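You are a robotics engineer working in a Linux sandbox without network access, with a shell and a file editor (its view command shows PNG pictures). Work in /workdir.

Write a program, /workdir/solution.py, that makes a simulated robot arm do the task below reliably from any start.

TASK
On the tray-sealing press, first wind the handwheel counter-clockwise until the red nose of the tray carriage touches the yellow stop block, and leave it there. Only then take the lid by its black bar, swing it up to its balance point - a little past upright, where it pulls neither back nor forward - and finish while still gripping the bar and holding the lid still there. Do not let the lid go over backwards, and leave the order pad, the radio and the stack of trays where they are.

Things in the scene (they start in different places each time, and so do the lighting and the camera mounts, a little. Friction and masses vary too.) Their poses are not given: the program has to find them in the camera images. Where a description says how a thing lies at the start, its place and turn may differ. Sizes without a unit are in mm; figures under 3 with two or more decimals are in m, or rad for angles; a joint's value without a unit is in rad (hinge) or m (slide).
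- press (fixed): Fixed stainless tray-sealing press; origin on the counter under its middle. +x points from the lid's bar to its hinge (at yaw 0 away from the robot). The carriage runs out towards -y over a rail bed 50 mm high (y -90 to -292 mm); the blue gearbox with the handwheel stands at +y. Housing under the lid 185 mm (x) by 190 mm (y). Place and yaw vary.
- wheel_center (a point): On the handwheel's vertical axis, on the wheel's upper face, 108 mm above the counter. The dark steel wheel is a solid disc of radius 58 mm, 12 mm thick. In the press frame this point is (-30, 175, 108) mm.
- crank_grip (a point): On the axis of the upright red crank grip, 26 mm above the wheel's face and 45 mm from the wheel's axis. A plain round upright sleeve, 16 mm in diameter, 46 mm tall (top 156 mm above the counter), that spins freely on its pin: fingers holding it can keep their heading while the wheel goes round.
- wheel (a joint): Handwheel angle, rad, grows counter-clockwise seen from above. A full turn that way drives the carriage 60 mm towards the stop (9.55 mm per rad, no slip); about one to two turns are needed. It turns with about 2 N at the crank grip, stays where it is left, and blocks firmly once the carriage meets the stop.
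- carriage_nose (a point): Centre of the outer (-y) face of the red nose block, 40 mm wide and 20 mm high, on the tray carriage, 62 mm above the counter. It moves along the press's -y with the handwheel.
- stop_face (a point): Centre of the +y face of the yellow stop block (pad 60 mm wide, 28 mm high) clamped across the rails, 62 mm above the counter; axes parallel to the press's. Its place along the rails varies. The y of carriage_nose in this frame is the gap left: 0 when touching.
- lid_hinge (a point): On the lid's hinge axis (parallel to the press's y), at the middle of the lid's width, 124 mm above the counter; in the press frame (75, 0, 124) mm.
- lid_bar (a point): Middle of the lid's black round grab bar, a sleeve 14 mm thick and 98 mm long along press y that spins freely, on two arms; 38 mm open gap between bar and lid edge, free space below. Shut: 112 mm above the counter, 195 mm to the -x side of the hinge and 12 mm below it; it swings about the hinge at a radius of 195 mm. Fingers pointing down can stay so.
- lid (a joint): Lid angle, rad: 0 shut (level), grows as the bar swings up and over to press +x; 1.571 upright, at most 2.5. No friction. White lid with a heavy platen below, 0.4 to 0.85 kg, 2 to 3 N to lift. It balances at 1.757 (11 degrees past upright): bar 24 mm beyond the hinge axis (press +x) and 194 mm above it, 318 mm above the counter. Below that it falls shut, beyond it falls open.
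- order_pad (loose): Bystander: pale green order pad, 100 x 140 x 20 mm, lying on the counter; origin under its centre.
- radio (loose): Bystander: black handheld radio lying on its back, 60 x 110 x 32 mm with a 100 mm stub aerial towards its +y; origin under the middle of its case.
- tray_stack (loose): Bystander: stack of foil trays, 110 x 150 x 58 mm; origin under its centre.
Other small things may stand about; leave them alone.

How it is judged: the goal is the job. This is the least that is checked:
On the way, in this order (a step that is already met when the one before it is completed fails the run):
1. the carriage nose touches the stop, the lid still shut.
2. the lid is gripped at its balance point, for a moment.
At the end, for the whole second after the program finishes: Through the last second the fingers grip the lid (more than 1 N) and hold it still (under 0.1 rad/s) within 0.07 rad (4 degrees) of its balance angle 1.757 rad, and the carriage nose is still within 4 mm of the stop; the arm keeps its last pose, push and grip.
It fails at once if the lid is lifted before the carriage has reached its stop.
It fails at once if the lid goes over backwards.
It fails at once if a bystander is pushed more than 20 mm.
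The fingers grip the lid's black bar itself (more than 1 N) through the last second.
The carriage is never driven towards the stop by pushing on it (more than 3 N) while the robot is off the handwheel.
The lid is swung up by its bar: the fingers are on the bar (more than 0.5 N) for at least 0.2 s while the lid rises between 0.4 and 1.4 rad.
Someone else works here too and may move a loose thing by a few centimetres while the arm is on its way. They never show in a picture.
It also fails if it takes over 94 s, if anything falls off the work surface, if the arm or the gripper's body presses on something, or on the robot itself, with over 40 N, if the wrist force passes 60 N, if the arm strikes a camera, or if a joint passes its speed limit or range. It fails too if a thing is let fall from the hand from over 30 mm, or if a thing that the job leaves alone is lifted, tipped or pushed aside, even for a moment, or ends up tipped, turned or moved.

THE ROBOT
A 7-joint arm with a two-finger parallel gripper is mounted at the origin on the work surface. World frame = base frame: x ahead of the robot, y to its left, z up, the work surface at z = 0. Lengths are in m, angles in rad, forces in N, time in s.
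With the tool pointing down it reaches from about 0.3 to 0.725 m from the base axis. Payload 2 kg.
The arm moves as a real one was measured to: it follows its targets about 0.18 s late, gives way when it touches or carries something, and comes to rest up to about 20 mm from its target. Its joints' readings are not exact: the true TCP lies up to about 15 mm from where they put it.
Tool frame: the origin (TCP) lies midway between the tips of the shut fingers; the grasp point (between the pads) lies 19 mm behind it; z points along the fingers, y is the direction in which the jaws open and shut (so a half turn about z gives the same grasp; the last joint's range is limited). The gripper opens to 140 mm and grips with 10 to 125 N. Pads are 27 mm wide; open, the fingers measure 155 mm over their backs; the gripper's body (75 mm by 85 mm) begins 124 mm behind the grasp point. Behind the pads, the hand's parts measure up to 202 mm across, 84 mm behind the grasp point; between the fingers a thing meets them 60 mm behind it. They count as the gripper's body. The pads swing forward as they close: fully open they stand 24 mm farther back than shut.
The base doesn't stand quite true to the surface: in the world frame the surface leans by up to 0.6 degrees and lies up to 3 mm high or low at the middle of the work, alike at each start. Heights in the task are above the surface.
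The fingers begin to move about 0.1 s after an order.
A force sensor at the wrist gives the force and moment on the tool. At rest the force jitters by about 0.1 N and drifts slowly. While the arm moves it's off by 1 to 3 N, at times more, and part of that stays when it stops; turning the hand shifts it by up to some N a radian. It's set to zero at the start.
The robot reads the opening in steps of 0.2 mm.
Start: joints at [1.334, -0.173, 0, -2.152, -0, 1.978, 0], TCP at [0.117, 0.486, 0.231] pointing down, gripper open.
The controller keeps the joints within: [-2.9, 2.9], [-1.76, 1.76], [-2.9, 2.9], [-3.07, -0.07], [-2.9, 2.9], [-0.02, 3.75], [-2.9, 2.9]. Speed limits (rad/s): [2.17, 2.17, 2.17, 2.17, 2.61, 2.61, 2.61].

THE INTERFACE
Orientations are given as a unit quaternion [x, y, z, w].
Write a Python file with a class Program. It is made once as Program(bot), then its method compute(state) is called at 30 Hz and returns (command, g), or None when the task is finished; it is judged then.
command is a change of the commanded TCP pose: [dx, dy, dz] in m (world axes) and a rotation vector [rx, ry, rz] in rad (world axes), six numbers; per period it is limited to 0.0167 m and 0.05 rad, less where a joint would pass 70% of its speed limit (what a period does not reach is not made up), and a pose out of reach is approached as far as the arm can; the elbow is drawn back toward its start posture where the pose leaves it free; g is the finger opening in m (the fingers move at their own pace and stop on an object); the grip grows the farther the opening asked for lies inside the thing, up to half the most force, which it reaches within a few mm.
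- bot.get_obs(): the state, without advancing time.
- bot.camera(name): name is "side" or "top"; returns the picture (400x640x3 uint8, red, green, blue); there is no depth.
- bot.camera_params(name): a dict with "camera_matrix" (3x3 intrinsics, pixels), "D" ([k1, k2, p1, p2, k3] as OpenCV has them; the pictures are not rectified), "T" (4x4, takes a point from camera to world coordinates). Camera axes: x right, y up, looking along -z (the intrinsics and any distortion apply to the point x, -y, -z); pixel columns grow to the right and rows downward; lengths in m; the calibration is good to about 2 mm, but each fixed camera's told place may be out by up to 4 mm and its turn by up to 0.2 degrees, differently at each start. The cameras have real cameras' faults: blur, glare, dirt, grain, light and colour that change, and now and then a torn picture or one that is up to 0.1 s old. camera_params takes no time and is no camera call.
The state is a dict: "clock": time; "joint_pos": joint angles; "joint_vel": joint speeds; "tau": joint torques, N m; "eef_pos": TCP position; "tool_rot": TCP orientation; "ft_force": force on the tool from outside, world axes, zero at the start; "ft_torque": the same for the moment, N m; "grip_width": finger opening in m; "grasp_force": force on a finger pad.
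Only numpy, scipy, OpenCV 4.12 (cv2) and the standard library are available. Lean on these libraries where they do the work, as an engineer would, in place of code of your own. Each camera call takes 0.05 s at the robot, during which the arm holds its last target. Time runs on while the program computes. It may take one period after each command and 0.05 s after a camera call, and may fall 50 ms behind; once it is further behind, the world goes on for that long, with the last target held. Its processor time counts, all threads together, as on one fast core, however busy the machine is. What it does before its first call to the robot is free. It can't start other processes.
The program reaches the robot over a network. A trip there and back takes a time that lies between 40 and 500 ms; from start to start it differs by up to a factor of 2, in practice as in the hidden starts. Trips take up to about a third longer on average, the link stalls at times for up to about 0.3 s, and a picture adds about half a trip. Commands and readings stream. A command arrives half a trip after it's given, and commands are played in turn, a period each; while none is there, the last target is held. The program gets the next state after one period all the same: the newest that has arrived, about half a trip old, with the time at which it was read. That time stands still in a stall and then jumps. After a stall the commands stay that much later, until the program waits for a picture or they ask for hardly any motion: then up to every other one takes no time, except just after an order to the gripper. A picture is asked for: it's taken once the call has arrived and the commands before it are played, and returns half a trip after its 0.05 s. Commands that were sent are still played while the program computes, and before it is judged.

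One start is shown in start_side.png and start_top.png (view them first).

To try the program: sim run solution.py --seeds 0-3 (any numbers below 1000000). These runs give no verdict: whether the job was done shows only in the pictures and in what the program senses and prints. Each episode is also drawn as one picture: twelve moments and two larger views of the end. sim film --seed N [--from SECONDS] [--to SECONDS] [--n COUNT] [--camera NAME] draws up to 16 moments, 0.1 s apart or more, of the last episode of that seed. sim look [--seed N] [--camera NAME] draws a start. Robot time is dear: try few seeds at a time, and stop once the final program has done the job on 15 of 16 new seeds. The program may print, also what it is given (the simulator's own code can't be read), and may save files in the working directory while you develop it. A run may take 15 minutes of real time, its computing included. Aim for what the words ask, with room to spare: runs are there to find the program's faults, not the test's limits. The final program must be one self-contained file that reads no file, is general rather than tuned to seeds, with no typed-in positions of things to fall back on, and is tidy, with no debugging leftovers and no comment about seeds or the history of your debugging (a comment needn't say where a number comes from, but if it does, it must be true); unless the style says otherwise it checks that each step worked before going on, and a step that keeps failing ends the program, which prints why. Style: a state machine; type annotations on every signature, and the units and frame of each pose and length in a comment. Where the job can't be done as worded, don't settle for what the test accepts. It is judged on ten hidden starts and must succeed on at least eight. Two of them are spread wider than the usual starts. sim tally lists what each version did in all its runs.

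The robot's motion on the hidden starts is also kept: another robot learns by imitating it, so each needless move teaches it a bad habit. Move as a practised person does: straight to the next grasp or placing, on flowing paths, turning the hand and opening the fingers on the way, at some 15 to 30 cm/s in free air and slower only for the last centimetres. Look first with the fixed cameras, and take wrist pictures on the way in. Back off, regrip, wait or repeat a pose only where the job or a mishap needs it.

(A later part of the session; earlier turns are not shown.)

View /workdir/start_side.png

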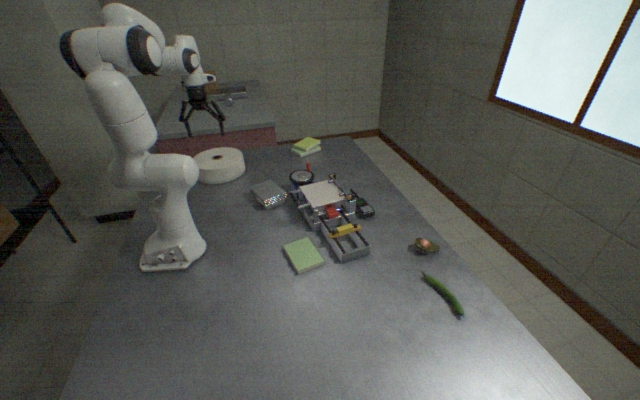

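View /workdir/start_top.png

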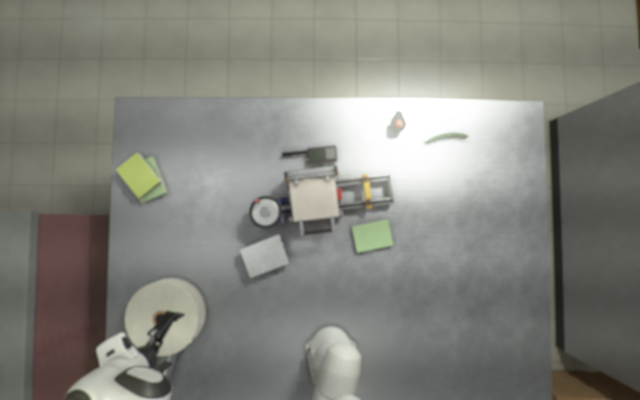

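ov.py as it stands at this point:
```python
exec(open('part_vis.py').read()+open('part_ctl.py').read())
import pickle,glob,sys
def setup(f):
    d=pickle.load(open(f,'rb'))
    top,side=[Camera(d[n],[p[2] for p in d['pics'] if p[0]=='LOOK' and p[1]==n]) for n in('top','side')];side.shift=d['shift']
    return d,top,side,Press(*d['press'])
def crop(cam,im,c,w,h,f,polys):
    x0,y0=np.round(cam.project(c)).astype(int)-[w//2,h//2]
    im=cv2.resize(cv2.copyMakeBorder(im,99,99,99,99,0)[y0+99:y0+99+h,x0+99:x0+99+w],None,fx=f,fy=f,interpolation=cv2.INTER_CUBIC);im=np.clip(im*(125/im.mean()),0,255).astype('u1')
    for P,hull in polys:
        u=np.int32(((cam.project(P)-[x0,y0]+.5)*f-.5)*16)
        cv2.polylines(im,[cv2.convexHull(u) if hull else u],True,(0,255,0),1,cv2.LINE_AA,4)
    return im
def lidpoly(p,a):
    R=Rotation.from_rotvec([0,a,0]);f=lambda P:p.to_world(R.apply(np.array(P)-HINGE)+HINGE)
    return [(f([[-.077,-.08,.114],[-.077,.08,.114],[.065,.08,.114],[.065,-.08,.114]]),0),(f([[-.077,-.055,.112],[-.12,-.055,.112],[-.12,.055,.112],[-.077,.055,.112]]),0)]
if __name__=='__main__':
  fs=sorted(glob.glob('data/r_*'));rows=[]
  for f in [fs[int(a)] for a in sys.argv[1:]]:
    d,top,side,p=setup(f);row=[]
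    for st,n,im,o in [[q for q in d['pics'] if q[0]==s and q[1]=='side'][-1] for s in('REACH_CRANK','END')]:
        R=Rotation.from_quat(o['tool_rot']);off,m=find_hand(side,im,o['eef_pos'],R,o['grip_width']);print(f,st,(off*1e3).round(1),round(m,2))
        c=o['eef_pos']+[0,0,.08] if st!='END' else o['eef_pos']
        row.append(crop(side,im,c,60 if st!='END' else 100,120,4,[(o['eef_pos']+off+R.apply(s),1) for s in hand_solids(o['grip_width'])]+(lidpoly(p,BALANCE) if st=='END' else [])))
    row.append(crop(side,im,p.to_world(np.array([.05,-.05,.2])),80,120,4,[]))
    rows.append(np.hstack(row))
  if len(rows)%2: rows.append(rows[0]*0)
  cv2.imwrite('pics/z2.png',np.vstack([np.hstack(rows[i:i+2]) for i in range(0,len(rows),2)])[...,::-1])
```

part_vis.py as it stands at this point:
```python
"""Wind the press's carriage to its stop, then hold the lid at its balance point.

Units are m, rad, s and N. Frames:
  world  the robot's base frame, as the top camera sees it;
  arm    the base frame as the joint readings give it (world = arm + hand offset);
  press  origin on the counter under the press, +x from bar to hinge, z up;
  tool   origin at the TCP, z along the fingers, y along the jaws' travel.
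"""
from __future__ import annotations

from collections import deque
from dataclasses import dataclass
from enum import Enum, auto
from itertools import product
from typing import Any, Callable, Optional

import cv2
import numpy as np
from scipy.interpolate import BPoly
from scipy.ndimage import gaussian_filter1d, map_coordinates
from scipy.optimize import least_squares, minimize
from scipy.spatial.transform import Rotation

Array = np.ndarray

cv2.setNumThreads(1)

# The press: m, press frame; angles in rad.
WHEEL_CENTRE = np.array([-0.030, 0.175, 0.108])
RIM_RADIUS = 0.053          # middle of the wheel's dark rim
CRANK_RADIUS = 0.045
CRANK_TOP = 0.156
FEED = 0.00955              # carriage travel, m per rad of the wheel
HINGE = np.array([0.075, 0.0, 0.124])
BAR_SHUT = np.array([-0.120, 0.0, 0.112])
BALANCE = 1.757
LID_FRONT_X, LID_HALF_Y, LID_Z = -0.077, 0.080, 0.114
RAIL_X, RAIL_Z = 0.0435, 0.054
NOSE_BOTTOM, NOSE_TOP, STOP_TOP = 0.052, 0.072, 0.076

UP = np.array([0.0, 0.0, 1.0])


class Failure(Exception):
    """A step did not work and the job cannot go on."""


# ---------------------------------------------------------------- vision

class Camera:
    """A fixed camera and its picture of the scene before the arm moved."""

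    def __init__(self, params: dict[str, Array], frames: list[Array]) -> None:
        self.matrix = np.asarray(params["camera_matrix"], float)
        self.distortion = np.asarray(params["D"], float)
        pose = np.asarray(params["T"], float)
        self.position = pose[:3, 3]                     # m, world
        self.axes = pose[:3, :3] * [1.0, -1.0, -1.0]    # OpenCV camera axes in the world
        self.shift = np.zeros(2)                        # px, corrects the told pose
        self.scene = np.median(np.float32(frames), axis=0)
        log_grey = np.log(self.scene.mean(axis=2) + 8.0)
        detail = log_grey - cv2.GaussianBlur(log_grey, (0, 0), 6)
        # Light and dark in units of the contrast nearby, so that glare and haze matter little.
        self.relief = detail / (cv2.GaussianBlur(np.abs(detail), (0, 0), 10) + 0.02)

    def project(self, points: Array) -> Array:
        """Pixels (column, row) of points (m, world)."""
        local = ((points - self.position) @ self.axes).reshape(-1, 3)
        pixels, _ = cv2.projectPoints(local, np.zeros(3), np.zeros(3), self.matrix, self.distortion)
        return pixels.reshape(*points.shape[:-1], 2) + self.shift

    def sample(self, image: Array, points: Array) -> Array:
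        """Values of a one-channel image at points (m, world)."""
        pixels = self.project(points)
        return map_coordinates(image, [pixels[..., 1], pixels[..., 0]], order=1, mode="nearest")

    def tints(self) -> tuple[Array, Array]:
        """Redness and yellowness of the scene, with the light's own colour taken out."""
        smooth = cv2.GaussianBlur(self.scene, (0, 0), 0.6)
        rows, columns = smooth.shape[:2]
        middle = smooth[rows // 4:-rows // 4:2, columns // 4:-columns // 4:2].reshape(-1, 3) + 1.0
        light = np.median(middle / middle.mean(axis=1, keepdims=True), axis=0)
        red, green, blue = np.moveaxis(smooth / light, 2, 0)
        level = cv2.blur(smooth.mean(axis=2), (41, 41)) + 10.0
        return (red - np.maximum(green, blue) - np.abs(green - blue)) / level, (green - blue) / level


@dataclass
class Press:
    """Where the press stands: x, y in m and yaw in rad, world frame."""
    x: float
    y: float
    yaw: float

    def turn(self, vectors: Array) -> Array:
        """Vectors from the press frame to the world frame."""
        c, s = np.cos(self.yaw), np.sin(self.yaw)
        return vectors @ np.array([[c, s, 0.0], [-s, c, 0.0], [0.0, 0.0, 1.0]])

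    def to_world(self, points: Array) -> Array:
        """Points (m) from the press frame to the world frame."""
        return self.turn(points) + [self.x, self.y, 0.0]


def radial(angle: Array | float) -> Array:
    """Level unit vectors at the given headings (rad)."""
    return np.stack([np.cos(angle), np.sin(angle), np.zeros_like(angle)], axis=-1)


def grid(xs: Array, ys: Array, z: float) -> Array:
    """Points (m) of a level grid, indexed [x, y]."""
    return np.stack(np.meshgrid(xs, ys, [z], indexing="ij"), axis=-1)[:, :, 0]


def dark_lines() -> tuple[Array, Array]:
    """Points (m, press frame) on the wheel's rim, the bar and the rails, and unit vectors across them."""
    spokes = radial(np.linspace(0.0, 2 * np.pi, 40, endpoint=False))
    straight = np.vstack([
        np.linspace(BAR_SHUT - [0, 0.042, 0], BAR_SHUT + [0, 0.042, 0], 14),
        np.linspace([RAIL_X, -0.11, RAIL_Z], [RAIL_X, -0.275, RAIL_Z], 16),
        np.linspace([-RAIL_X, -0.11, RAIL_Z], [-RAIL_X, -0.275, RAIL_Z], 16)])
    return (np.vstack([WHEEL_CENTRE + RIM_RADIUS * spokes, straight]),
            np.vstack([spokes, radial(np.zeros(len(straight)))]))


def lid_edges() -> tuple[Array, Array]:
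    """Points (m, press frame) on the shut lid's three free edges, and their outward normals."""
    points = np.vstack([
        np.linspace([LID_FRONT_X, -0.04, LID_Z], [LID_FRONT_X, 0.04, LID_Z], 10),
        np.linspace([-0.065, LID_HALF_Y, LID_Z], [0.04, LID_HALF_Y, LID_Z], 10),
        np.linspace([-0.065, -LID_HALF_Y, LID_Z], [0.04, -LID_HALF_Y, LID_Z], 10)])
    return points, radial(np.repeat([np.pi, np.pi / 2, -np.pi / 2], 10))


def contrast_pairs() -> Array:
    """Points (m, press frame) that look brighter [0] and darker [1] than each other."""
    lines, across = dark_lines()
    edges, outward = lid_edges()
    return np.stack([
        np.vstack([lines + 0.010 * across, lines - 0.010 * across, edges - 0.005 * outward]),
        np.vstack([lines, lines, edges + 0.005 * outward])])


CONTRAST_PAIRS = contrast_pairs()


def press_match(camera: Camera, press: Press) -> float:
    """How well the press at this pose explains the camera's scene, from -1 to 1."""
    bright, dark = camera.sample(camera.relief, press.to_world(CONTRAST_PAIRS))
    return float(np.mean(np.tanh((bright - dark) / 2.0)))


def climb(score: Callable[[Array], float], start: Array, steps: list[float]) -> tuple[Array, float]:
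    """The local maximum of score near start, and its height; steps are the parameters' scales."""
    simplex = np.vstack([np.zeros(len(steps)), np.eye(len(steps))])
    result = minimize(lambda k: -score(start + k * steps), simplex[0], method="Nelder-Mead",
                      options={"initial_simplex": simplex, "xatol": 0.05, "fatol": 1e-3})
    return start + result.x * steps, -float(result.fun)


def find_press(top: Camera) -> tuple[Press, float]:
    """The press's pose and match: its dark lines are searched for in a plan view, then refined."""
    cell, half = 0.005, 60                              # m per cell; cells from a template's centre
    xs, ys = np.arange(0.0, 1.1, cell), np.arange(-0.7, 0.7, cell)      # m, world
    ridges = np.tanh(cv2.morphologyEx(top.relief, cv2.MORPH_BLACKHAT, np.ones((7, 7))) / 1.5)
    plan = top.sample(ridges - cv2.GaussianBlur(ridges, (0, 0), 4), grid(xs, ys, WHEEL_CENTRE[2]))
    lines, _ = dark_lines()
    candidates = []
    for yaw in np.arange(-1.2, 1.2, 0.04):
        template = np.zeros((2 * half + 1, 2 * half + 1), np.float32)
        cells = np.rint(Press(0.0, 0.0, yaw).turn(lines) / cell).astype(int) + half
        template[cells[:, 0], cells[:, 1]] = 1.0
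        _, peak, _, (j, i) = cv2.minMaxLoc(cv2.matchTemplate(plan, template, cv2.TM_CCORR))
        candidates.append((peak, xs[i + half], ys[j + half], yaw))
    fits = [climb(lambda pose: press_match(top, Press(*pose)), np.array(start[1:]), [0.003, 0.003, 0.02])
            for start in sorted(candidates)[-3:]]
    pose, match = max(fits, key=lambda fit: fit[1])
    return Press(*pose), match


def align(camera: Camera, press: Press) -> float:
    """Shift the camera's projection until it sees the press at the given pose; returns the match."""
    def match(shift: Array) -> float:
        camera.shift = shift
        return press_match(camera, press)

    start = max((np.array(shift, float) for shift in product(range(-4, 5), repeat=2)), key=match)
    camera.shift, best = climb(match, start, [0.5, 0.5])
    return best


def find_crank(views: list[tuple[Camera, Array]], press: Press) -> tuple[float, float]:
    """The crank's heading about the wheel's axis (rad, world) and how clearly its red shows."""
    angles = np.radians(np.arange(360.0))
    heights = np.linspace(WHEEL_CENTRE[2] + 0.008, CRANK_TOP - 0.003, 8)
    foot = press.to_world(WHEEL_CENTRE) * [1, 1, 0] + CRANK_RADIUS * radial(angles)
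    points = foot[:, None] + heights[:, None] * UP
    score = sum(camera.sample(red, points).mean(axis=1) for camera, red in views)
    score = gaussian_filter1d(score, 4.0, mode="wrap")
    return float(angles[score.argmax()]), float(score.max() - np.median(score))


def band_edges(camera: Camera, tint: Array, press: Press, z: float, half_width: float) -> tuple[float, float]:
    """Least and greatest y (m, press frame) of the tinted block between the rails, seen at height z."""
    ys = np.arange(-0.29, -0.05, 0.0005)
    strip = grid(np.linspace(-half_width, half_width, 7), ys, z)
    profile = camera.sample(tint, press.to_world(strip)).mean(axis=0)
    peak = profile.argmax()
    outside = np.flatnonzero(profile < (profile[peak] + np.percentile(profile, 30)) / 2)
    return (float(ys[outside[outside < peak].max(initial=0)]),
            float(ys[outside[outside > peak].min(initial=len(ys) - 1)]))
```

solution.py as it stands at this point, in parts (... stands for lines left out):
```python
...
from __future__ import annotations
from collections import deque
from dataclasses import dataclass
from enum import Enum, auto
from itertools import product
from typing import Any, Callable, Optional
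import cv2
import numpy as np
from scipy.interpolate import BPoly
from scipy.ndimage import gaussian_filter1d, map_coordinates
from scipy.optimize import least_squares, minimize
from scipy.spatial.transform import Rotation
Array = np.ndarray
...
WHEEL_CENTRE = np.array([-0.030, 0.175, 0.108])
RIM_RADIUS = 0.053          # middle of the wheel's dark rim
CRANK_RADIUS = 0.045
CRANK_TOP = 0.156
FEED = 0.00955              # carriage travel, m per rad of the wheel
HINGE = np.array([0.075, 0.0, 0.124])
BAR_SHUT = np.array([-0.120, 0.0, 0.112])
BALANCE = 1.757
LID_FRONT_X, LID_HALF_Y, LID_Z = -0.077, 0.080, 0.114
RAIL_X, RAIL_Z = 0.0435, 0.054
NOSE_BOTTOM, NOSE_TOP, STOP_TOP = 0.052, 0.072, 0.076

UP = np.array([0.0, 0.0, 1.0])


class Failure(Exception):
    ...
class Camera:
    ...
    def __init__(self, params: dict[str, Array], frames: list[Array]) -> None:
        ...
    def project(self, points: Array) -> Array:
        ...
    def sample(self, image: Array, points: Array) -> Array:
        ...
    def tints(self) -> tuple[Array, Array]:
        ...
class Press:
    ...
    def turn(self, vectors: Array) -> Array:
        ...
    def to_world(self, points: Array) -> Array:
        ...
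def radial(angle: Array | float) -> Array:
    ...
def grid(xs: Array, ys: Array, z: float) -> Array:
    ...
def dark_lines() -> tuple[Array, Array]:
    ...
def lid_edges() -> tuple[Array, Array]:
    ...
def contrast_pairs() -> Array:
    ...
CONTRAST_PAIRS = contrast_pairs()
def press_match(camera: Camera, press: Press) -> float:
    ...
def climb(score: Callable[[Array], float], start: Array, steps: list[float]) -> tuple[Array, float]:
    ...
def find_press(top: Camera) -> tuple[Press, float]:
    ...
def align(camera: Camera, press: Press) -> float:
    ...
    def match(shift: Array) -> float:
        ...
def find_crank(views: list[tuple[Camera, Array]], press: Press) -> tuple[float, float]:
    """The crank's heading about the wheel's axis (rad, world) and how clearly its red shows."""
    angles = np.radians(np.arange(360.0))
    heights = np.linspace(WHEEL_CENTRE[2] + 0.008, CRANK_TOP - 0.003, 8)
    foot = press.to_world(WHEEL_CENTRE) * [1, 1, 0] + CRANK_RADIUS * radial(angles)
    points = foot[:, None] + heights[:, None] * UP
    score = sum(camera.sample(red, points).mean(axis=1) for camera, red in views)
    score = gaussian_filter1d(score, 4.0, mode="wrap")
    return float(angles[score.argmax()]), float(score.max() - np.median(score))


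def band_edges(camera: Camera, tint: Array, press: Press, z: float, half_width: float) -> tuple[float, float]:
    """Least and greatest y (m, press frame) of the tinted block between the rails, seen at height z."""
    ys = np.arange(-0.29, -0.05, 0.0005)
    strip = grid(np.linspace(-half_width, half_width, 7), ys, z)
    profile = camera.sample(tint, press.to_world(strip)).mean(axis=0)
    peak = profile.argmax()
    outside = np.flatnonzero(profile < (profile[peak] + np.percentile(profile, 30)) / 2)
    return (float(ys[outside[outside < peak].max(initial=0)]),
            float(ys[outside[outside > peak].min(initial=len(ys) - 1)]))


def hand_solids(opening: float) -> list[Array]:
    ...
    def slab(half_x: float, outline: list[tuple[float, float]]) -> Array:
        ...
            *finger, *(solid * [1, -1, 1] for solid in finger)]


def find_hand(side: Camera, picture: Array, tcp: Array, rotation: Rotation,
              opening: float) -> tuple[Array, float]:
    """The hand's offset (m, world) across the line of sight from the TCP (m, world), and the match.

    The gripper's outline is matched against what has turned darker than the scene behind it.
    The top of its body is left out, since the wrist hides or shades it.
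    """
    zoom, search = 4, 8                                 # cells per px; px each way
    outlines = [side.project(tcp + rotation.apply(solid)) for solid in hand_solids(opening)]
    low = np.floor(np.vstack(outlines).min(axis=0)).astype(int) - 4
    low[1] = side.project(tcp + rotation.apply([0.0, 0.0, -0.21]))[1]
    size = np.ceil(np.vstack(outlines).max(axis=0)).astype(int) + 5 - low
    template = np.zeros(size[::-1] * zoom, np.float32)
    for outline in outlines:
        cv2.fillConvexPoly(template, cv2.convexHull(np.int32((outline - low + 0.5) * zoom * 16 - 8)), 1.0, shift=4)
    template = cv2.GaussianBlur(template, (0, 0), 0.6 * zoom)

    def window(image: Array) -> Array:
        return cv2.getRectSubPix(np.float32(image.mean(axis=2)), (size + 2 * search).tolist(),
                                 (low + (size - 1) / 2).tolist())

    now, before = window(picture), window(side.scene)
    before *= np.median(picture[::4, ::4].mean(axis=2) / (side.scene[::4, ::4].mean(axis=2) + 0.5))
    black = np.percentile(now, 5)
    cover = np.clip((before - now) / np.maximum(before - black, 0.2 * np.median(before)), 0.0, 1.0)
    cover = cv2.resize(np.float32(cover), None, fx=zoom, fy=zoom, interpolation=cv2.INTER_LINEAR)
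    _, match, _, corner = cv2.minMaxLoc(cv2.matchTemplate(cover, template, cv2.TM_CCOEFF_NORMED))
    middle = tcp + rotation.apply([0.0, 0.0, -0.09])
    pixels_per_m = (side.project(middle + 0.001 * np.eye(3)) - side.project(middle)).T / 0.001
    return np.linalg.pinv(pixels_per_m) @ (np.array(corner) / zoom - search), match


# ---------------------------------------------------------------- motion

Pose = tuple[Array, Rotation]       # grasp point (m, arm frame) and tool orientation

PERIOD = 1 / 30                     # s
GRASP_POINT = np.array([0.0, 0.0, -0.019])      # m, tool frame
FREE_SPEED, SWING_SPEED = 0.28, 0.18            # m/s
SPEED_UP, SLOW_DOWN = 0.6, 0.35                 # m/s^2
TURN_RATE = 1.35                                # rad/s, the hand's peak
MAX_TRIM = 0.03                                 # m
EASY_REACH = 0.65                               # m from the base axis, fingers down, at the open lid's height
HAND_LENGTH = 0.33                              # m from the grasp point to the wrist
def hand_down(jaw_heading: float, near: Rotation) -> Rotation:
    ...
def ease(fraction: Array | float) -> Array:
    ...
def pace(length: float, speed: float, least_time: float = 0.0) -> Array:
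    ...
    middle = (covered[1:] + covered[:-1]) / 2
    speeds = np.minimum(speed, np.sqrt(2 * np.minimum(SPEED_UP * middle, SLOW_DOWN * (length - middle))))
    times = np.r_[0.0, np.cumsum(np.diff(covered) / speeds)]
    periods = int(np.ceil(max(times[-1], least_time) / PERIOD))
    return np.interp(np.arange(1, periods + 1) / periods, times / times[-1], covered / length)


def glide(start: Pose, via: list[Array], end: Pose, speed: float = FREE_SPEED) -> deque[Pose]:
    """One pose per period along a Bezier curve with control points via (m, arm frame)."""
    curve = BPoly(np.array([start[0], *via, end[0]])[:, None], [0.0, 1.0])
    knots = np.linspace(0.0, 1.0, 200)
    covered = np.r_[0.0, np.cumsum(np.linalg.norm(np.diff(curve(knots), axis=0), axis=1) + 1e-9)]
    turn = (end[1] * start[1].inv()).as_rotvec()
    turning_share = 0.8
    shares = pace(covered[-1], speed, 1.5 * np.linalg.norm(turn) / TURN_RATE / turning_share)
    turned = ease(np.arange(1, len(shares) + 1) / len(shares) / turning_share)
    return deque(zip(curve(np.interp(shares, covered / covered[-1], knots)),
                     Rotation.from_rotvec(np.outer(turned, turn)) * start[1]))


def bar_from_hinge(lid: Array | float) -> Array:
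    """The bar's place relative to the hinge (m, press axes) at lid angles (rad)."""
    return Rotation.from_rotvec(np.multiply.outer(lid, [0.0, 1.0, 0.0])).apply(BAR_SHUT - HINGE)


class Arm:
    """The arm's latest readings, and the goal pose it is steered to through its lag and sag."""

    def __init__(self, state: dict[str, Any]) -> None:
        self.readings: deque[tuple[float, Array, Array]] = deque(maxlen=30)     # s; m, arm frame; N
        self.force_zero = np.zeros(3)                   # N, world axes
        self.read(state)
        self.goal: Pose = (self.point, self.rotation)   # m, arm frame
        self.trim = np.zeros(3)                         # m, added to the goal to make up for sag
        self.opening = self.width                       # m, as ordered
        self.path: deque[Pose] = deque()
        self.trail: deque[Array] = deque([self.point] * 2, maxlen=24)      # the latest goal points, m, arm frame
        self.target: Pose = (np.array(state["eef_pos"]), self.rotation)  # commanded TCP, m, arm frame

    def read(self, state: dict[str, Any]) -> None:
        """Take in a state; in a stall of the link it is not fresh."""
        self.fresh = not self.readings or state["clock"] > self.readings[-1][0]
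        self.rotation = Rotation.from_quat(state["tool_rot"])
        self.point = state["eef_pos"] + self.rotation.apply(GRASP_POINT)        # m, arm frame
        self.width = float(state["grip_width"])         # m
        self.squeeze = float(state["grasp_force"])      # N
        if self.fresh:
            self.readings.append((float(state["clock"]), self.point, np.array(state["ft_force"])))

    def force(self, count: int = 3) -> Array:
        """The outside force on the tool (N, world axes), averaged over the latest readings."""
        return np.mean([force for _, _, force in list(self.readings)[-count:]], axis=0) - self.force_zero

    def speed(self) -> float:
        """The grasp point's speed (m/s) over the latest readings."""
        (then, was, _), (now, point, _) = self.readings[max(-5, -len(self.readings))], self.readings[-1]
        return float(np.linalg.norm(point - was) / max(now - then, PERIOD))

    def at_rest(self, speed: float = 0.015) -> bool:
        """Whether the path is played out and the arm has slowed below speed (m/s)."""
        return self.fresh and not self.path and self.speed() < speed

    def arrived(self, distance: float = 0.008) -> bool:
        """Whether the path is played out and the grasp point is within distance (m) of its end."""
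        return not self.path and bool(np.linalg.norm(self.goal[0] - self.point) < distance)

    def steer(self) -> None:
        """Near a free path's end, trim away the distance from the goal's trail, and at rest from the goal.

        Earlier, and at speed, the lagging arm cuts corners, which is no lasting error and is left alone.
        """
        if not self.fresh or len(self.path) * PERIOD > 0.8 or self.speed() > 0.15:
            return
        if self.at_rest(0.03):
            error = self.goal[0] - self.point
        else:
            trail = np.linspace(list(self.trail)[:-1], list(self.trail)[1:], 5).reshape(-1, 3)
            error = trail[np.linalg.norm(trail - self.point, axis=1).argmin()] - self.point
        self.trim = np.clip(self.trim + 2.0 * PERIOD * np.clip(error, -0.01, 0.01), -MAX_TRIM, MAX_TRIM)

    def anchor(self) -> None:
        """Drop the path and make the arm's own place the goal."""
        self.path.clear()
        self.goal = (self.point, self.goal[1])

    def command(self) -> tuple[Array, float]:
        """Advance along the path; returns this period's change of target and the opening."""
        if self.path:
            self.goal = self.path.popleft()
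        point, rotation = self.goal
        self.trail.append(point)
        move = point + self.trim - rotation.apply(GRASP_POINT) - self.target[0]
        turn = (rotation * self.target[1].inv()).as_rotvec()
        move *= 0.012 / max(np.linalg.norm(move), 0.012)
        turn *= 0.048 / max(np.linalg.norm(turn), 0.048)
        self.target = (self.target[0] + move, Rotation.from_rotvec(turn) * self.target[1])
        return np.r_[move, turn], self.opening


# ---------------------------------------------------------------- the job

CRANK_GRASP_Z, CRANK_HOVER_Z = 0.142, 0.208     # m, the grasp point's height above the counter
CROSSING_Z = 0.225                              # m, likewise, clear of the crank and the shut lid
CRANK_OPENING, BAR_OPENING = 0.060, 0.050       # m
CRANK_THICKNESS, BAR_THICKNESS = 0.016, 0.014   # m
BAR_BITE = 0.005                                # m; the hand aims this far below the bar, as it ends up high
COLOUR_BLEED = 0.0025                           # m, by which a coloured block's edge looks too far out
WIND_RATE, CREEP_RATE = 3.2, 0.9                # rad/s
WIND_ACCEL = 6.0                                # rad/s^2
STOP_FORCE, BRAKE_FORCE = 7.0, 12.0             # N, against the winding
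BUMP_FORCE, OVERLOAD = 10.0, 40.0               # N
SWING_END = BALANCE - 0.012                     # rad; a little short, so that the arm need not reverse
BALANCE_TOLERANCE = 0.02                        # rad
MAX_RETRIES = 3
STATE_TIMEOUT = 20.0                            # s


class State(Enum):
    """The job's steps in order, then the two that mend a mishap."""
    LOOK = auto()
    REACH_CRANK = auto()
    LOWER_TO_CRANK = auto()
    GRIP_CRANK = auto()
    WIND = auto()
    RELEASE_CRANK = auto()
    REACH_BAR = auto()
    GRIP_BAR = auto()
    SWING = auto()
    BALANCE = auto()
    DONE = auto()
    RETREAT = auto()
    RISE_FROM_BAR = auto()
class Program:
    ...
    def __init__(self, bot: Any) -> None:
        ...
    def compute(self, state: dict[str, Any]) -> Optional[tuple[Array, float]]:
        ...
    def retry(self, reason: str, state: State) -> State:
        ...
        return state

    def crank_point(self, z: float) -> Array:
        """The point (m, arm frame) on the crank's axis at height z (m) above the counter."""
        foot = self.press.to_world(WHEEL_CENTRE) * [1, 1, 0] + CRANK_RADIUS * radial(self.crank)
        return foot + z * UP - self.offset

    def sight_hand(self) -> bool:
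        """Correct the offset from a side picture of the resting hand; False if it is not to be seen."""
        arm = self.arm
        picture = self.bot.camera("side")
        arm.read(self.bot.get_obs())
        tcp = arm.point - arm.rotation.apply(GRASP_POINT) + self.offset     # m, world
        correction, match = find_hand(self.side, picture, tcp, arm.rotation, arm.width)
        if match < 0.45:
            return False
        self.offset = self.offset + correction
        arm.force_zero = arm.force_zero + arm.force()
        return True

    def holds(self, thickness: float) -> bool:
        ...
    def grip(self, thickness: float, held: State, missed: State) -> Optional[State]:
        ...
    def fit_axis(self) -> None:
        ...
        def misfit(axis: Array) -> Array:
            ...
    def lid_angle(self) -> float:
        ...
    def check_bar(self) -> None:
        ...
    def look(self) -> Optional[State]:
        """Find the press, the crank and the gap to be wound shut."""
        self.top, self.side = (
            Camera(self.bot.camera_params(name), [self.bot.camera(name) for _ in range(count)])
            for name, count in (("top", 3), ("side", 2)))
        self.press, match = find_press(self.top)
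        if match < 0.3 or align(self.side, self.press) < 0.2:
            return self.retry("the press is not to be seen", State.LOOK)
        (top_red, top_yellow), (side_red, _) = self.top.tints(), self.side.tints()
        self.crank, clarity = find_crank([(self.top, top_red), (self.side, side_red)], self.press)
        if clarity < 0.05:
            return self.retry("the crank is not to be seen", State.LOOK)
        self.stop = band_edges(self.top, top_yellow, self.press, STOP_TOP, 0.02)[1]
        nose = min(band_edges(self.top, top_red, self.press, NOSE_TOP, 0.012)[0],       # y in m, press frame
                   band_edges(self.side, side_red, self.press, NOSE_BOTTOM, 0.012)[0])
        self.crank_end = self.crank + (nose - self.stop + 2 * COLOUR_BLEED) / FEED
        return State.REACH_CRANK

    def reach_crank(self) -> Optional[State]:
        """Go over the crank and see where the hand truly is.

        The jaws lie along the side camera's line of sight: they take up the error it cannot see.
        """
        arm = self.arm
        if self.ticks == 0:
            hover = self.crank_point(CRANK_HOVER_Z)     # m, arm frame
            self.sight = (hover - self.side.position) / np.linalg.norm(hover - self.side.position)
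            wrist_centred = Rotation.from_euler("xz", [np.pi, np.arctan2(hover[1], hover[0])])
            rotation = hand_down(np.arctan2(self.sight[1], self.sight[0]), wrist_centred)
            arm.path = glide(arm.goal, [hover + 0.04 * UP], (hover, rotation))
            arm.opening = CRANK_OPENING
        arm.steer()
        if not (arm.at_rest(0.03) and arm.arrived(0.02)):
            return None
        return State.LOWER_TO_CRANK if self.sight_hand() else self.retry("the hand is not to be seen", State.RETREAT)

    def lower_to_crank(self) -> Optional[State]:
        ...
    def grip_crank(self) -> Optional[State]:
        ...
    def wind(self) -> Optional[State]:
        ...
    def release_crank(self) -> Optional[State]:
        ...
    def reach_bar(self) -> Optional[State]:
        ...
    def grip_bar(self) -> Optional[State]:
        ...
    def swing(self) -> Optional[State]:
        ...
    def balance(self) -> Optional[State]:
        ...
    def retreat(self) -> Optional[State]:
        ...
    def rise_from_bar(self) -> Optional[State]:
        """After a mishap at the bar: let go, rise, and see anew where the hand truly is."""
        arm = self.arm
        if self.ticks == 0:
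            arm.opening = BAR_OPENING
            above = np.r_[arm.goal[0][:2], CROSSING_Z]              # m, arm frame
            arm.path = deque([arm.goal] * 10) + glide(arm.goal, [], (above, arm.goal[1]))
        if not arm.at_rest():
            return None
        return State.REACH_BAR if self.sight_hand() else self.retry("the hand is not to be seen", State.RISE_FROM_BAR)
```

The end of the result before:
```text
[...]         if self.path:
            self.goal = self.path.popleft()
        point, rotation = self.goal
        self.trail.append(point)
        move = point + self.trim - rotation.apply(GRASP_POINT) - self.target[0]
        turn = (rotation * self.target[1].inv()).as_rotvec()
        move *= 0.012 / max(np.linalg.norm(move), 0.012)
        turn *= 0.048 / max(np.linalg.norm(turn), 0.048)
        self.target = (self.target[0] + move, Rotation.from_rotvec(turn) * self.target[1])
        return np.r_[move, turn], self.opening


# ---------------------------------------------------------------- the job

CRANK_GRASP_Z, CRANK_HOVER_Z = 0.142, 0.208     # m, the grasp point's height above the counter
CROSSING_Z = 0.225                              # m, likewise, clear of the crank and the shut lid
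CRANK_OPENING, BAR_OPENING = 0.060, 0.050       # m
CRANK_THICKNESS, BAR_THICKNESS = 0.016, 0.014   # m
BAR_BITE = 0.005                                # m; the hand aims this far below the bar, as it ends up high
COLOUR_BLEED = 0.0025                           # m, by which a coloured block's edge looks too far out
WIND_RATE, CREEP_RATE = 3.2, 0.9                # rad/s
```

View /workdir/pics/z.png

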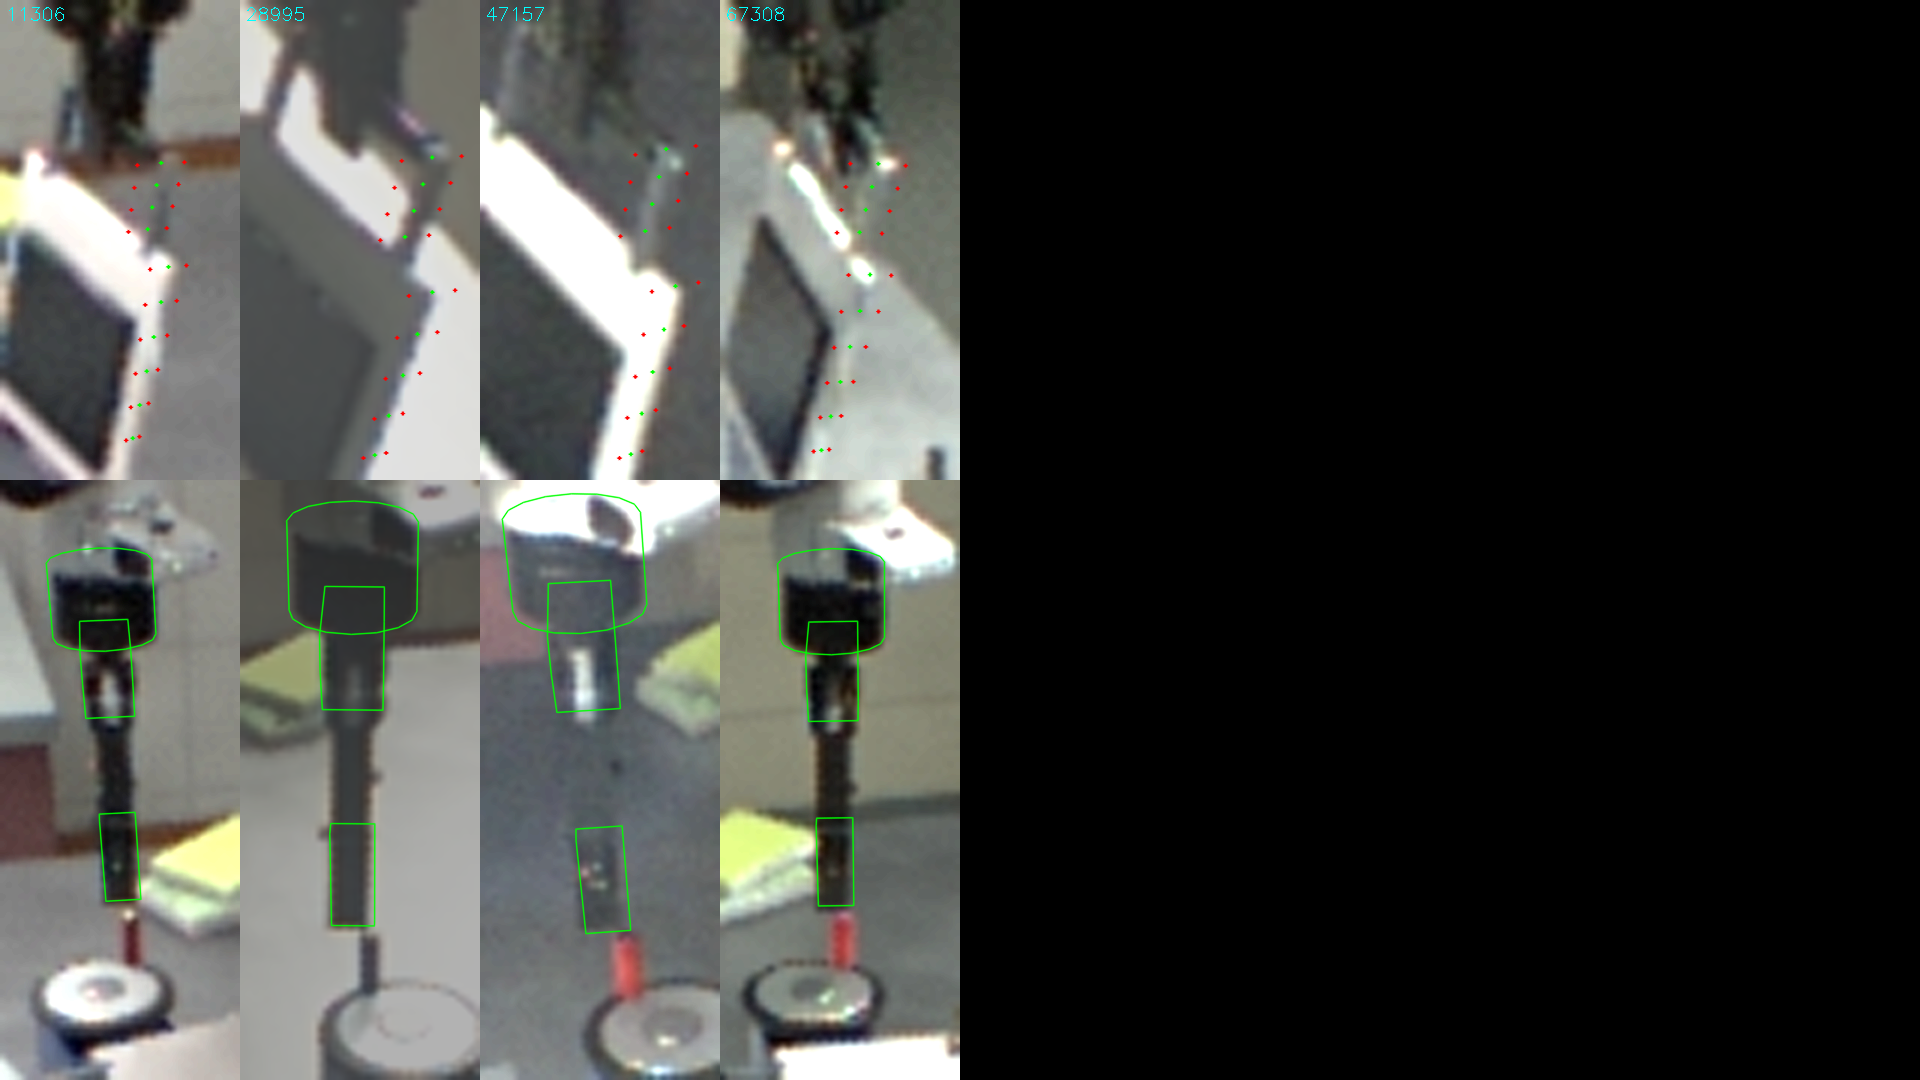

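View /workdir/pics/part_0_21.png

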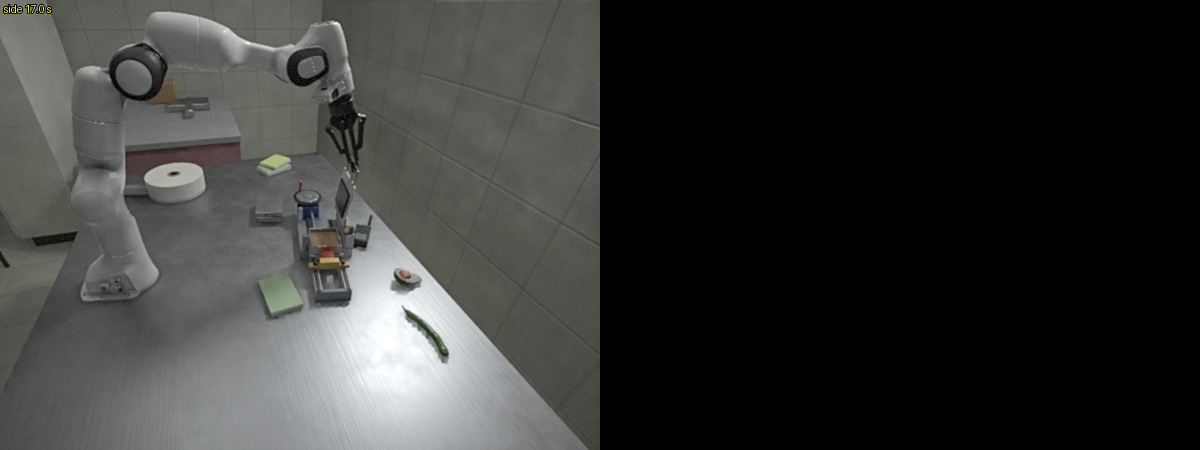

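```bash
cd /workdir; python3 - <<'E'
s=open('part_ctl.py').read()
a=s.index("    def window(");b=s.index("    middle = tcp +")
s=s[:a]+'''    def window(image: Array) -> Array:
        return cv2.getRectSubPix(np.float32(image), (size + 2 * search).tolist(), (low + (size - 1) / 2).tolist())

    def best_place(cover: Array) -> tuple[float, tuple[int, int]]:
        fine = cv2.resize(np.float32(cover), None, fx=zoom, fy=zoom, interpolation=cv2.INTER_LINEAR)
        _, peak, _, place = cv2.minMaxLoc(cv2.matchTemplate(fine, template, cv2.TM_CCOEFF_NORMED))
        return peak, place

    now, before = window(picture), window(side.scene)
    before *= np.median(picture[::4, ::4] / (side.scene[::4, ::4] + 0.5), axis=(0, 1))
    grey_now, grey_before = now.mean(axis=2), before.mean(axis=2)
    depth = np.maximum(grey_before - np.percentile(grey_now, 5), 0.2 * np.median(grey_before))
    darkened = np.clip((grey_before - grey_now) / depth, 0.0, 1.0)
    change = np.linalg.norm(cv2.GaussianBlur(now - before, (0, 0), 0.6), axis=2)
    changed = np.tanh(change / (np.percentile(change, 80) + 1.0))
    match, corner = max(best_place(darkened), best_place(changed))
'''+s[b:]
s=s.replace('''against what has turned darker than the scene behind it.
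    The top of its body is left out, since the wrist hides or shades it.''','''against what has turned darker than the scene behind it or, if
    that fits better, what has changed at all. The top of its body is left out: the wrist hides it.''')
open('part_ctl.py','w').write(s)
E
cat > t6.py <<'E'
import ov,glob,numpy as np
from ov import *
src=open('part_ctl.py').read()
V={}
for k,r in(('d','best_place(darkened)'),('c','best_place(changed)')):
    g={};exec(open('part_vis.py').read().replace('@dataclass','')+src.replace('max(best_place(darkened), best_place(changed))',r),g);V[k]=g['find_hand']
for f in sorted(glob.glob('data/r_*')):
    d,top,side,p=setup(f);st,n,im,o=[q for q in d['pics'] if q[0]=='REACH_CRANK' and q[1]=='side'][0];R=Rotation.from_quat(o['tool_rot'])
    r=[V[k](side,im,o['eef_pos'],R,o['grip_width']) for k in 'dc'];z=find_hand(side,[q for q in d['pics'] if q[1]=='side'][0][2],o['eef_pos'],R,.06)[1]
    L=d['log'];s=[l['state'] for l in L];k=s.index('WIND');j=max(i for i in range(k) if L[i]['grip_width']>.058)
    print(f[-9:-4],*['%s %.2f'%((a*1e3).round(1),b) for a,b in r],'nohand %.2f'%z,'z before %.1f Fz %.1f'%((L[j]['point']-L[j]['goal'])[2]*1e3,L[j]['F'][2]))
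E
python3 t6.py
```

```text
07441 [-5.9 -1.  -6.7] 0.94 [ -6.5  -3.  -11.5] 0.95 nohand 0.10 z before -0.5 Fz -0.3
09843 [-6.6  0.1 -2.7] 0.92 [-6.  -1.7 -6.5] 0.93 nohand 0.19 z before 0.1 Fz 0.3
40888 [-5.1 -0.4 -4.8] 0.95 [-5.4 -2.  -8.4] 0.95 nohand 0.14 z before 0.5 Fz -0.1
43276 [-3.9 -2.5 -7.5] 0.95 [ -4.2  -3.7 -10.3] 0.98 nohand 0.13 z before 2.6 Fz 0.5
44292 [-5.3 -1.  -6. ] 0.94 [-4.7  0.5 -1.9] 0.77 nohand 0.18 z before 0.5 Fz -0.1
44608 [-5.3 -1.8 -7. ] 0.92 [ -5.7  -3.  -10.1] 0.91 nohand 0.09 z before -1.3 Fz -0.2
71238 [-5.9 -2.2 -9.4] 0.95 [ -6.4  -3.3 -12.6] 0.96 nohand 0.18 z before 3.2 Fz 0.8
71908 [-4.9 -1.6 -6.6] 0.92 [-4.5 -0.1 -2.8] 0.65 nohand 0.30 z before 1.7 Fz 0.7
10369 [-10.4   1.6  -1.4] 0.82 [-9.   5.4  7.9] 0.70 nohand 0.29 z before 0.1 Fz 0.2
12190 [-3.9 -2.  -6.7] 0.90 [-4.2 -3.2 -9.6] 0.84 nohand 0.18 z before -0.3 Fz 0.2
12978 [ 0.6 -1.5 -2.7] 0.92 [ 0.4 -2.3 -4.5] 0.93 nohand 0.29 z before -0.7 Fz -0.1
13425 [-10.4  -0.2  -6.4] 0.92 [-11.5  -0.4  -7.3] 0.88 nohand 0.31 z before 3.7 Fz 0.2
32251 [-6.3 -0.6 -5. ] 0.91 [-6.4 -1.  -6.1] 0.83 nohand 0.13 z before 0.8 Fz -0.0
33310 [-4.7 -0.6 -3.7] 0.93 [-5.1 -1.8 -6.5] 0.96 nohand 0.17 z before -0.1 Fz 0.4
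33381 [ 0.3 -2.5 -6.2] 0.90 [ 0.1 -3.3 -8.2] 0.92 nohand 0.15 z before -1.2 Fz -0.3
36989 [-3.9 -1.9 -6.9] 0.89 [-5.2 -2.8 -9.9] 0.96 nohand 0.28 z before -1.1 Fz -0.4
20681 [-11.   -0.3  -5.3] 0.92 [-11.2  -1.   -7.2] 0.89 nohand 0.16 z before 1.4 Fz -0.0
24307 [-9.9  0.6 -4. ] 0.82 [-9.4  2.1 -0.6] 0.70 nohand 0.10 z before 2.8 Fz 0.4
81047 [ 1.6 -2.1 -3.8] 0.94 [ 0.2 -3.2 -7.7] 0.96 nohand 0.11 z before -0.9 Fz -0.1
81299 [-3.7 -1.5 -6.3] 0.85 [-3.7 -1.5 -6.3] 0.69 nohand 0.07 z before -1.3 Fz 0.3
81880 [-3.8 -2.3 -7.2] 0.83 [-3.6 -1.6 -5.4] 0.72 nohand 0.13 z before -0.5 Fz 0.5
81911 [-3.6 -0.7 -3.8] 0.93 [-2.1  3.7  7.9] 0.70 nohand 0.10 z before -0.1 Fz -0.2
11306 [-5.  -0.9 -4. ] 0.94 [-5.6 -2.8 -9.2] 0.94 nohand 0.30 z before -1.0 Fz 0.4
28995 [-6.8 -0.4 -4.2] 0.96 [-7.1 -1.6 -6.6] 0.97 nohand 0.15 z before 0.1 Fz -0.1
47157 [-5.4 -2.9 -6.8] 0.62 [ -8.  -11.5 -24.2] 0.54 nohand 0.09 z before 2.7 Fz 0.2
67308 [-4.  -1.8 -7.2] 0.95 [ -4.5  -3.8 -12.3] 0.97 nohand 0.25 z before -0.8 Fz -0.1
```

```bash
cd /workdir; python3 - <<'E'
s=open('solution.py').read()
def rep(a,b):
    global s
    assert s.count(a)==1,a
    s=s.replace(a,b)
rep('''    def sight_hand(self) -> bool:
        """Correct the offset from a side picture of the resting hand; False if it is not to be seen."""
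''','''    def sight_hand(self) -> None:
        """Correct the offset from a side picture of the resting hand, and zero the force."""
''')
rep('''        if match < 0.45:
            return False
        self.offset = self.offset + correction
        arm.force_zero = arm.force_zero + arm.force()
        return True
''','''        if match > 0.45:
            self.offset = self.offset + correction
        else:
            print(f"{self.state.name}: the hand does not stand out in the picture; going by the joints and by touch")
        arm.force_zero = arm.force_zero + arm.force()
''')
rep('''        return State.LOWER_TO_CRANK if self.sight_hand() else self.retry("the hand is not to be seen", State.RETREAT)
''','''        self.sight_hand()
        return State.LOWER_TO_CRANK
''')
rep('''        return State.REACH_BAR if self.sight_hand() else self.retry("the hand is not to be seen", State.RISE_FROM_BAR)
''','''        self.sight_hand()
        return State.REACH_BAR
''')
rep("end: Pose, speed: float = FREE_SPEED)","end: Pose)")
rep("pace(covered[-1], speed, 1.5","pace(covered[-1], FREE_SPEED, 1.5")
rep("def force(self, count: int = 3)","def force(self)")
rep("[-count:]","[-3:]")
rep("BALANCE = 1.757\n","BALANCE = 1.757             # the lid's angle at its balance point\n")
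rep("    angles = np.radians(np.arange(360.0))\n    heights = np.linspace(WHEEL_CENTRE[2] + 0.008, CRANK_TOP - 0.003, 8)\n    foot = press.to_world(WHEEL_CENTRE) * [1, 1, 0] + CRANK_RADIUS * radial(angles)\n",
"    angles = np.radians(np.arange(360.0))\n    heights = np.linspace(WHEEL_CENTRE[2] + 0.008, CRANK_TOP - 0.003, 8)                # m\n    foot = press.to_world(WHEEL_CENTRE) * [1, 1, 0] + CRANK_RADIUS * radial(angles)     # m, world\n")
rep("    ys = np.arange(-0.29, -0.05, 0.0005)\n","    ys = np.arange(-0.29, -0.05, 0.0005)                # m, press frame: along the rails\n")
rep("    middle = tcp + rotation.apply([0.0, 0.0, -0.09])\n","    middle = tcp + rotation.apply([0.0, 0.0, -0.09])    # m, world\n")
rep("        move = point + self.trim - rotation.apply(GRASP_POINT) - self.target[0]\n        turn = (rotation * self.target[1].inv()).as_rotvec()\n",
"        move = point + self.trim - rotation.apply(GRASP_POINT) - self.target[0]     # m, world axes\n        turn = (rotation * self.target[1].inv()).as_rotvec()                        # rad, world axes\n")
open('solution.py','w').write(s)
E
grep -c 'best_place\|gaps' solution.py; awk 'length>120' solution.py; sim run solution.py --seeds 5000-5007
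```

```text
0
seed 5000: ran (17.94 s, 0.13 s of it while the program computed)
  peaks (forces smoothed over 0.04 s; joint_speed as a share of its limit): {'wrist_N': 11.74, 'joint_speed': 0.46}
seed 5001: ran (17.9 s, 0.12 s of it while the program computed)
  peaks (forces smoothed over 0.04 s; joint_speed as a share of its limit): {'wrist_N': 12.63, 'joint_speed': 0.37}
seed 5002: ran (18.12 s, 0.14 s of it while the program computed)
  peaks (forces smoothed over 0.04 s; joint_speed as a share of its limit): {'wrist_N': 9.76, 'joint_speed': 0.45}
seed 5003: ran (16.81 s, 0.14 s of it while the program computed)
  peaks (forces smoothed over 0.04 s; joint_speed as a share of its limit): {'wrist_N': 10.96, 'joint_speed': 0.39}
seed 5004: ran (18.12 s, 0.12 s of it while the program computed)
  peaks (forces smoothed over 0.04 s; joint_speed as a share of its limit): {'wrist_N': 10.18, 'joint_speed': 0.36}
seed 5005: ran (18.16 s, 0.13 s of it while the program computed)
  peaks (forces smoothed over 0.04 s; joint_speed as a share of its limit): {'wrist_N': 13.0, 'joint_speed': 0.39}
seed 5006: ran (17.67 s, 0.12 s of it while the program computed)
  peaks (forces smoothed over 0.04 s; joint_speed as a share of its limit): {'wrist_N': 12.4, 'joint_speed': 0.36}
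seed 5007: ran (19.0 s, 0.14 s of it while the program computed)
  peaks (forces smoothed over 0.04 s; joint_speed as a share of its limit): {'wrist_N': 10.44, 'joint_speed': 0.3}
seed 5000 drawn, picture: /workdir/pics/film_90_5000.png
seed 5001 drawn, picture: /workdir/pics/film_90_5001.png
seed 5002 drawn, picture: /workdir/pics/film_90_5002.png
seed 5003 drawn, picture: /workdir/pics/film_90_5003.png
seed 5004 drawn, picture: /workdir/pics/film_90_5004.png
seed 5005 drawn, picture: /workdir/pics/film_90_5005.png
seed 5006 drawn, picture: /workdir/pics/film_90_5006.png
seed 5007 drawn, picture: /workdir/pics/film_90_5007.png
8 run
```

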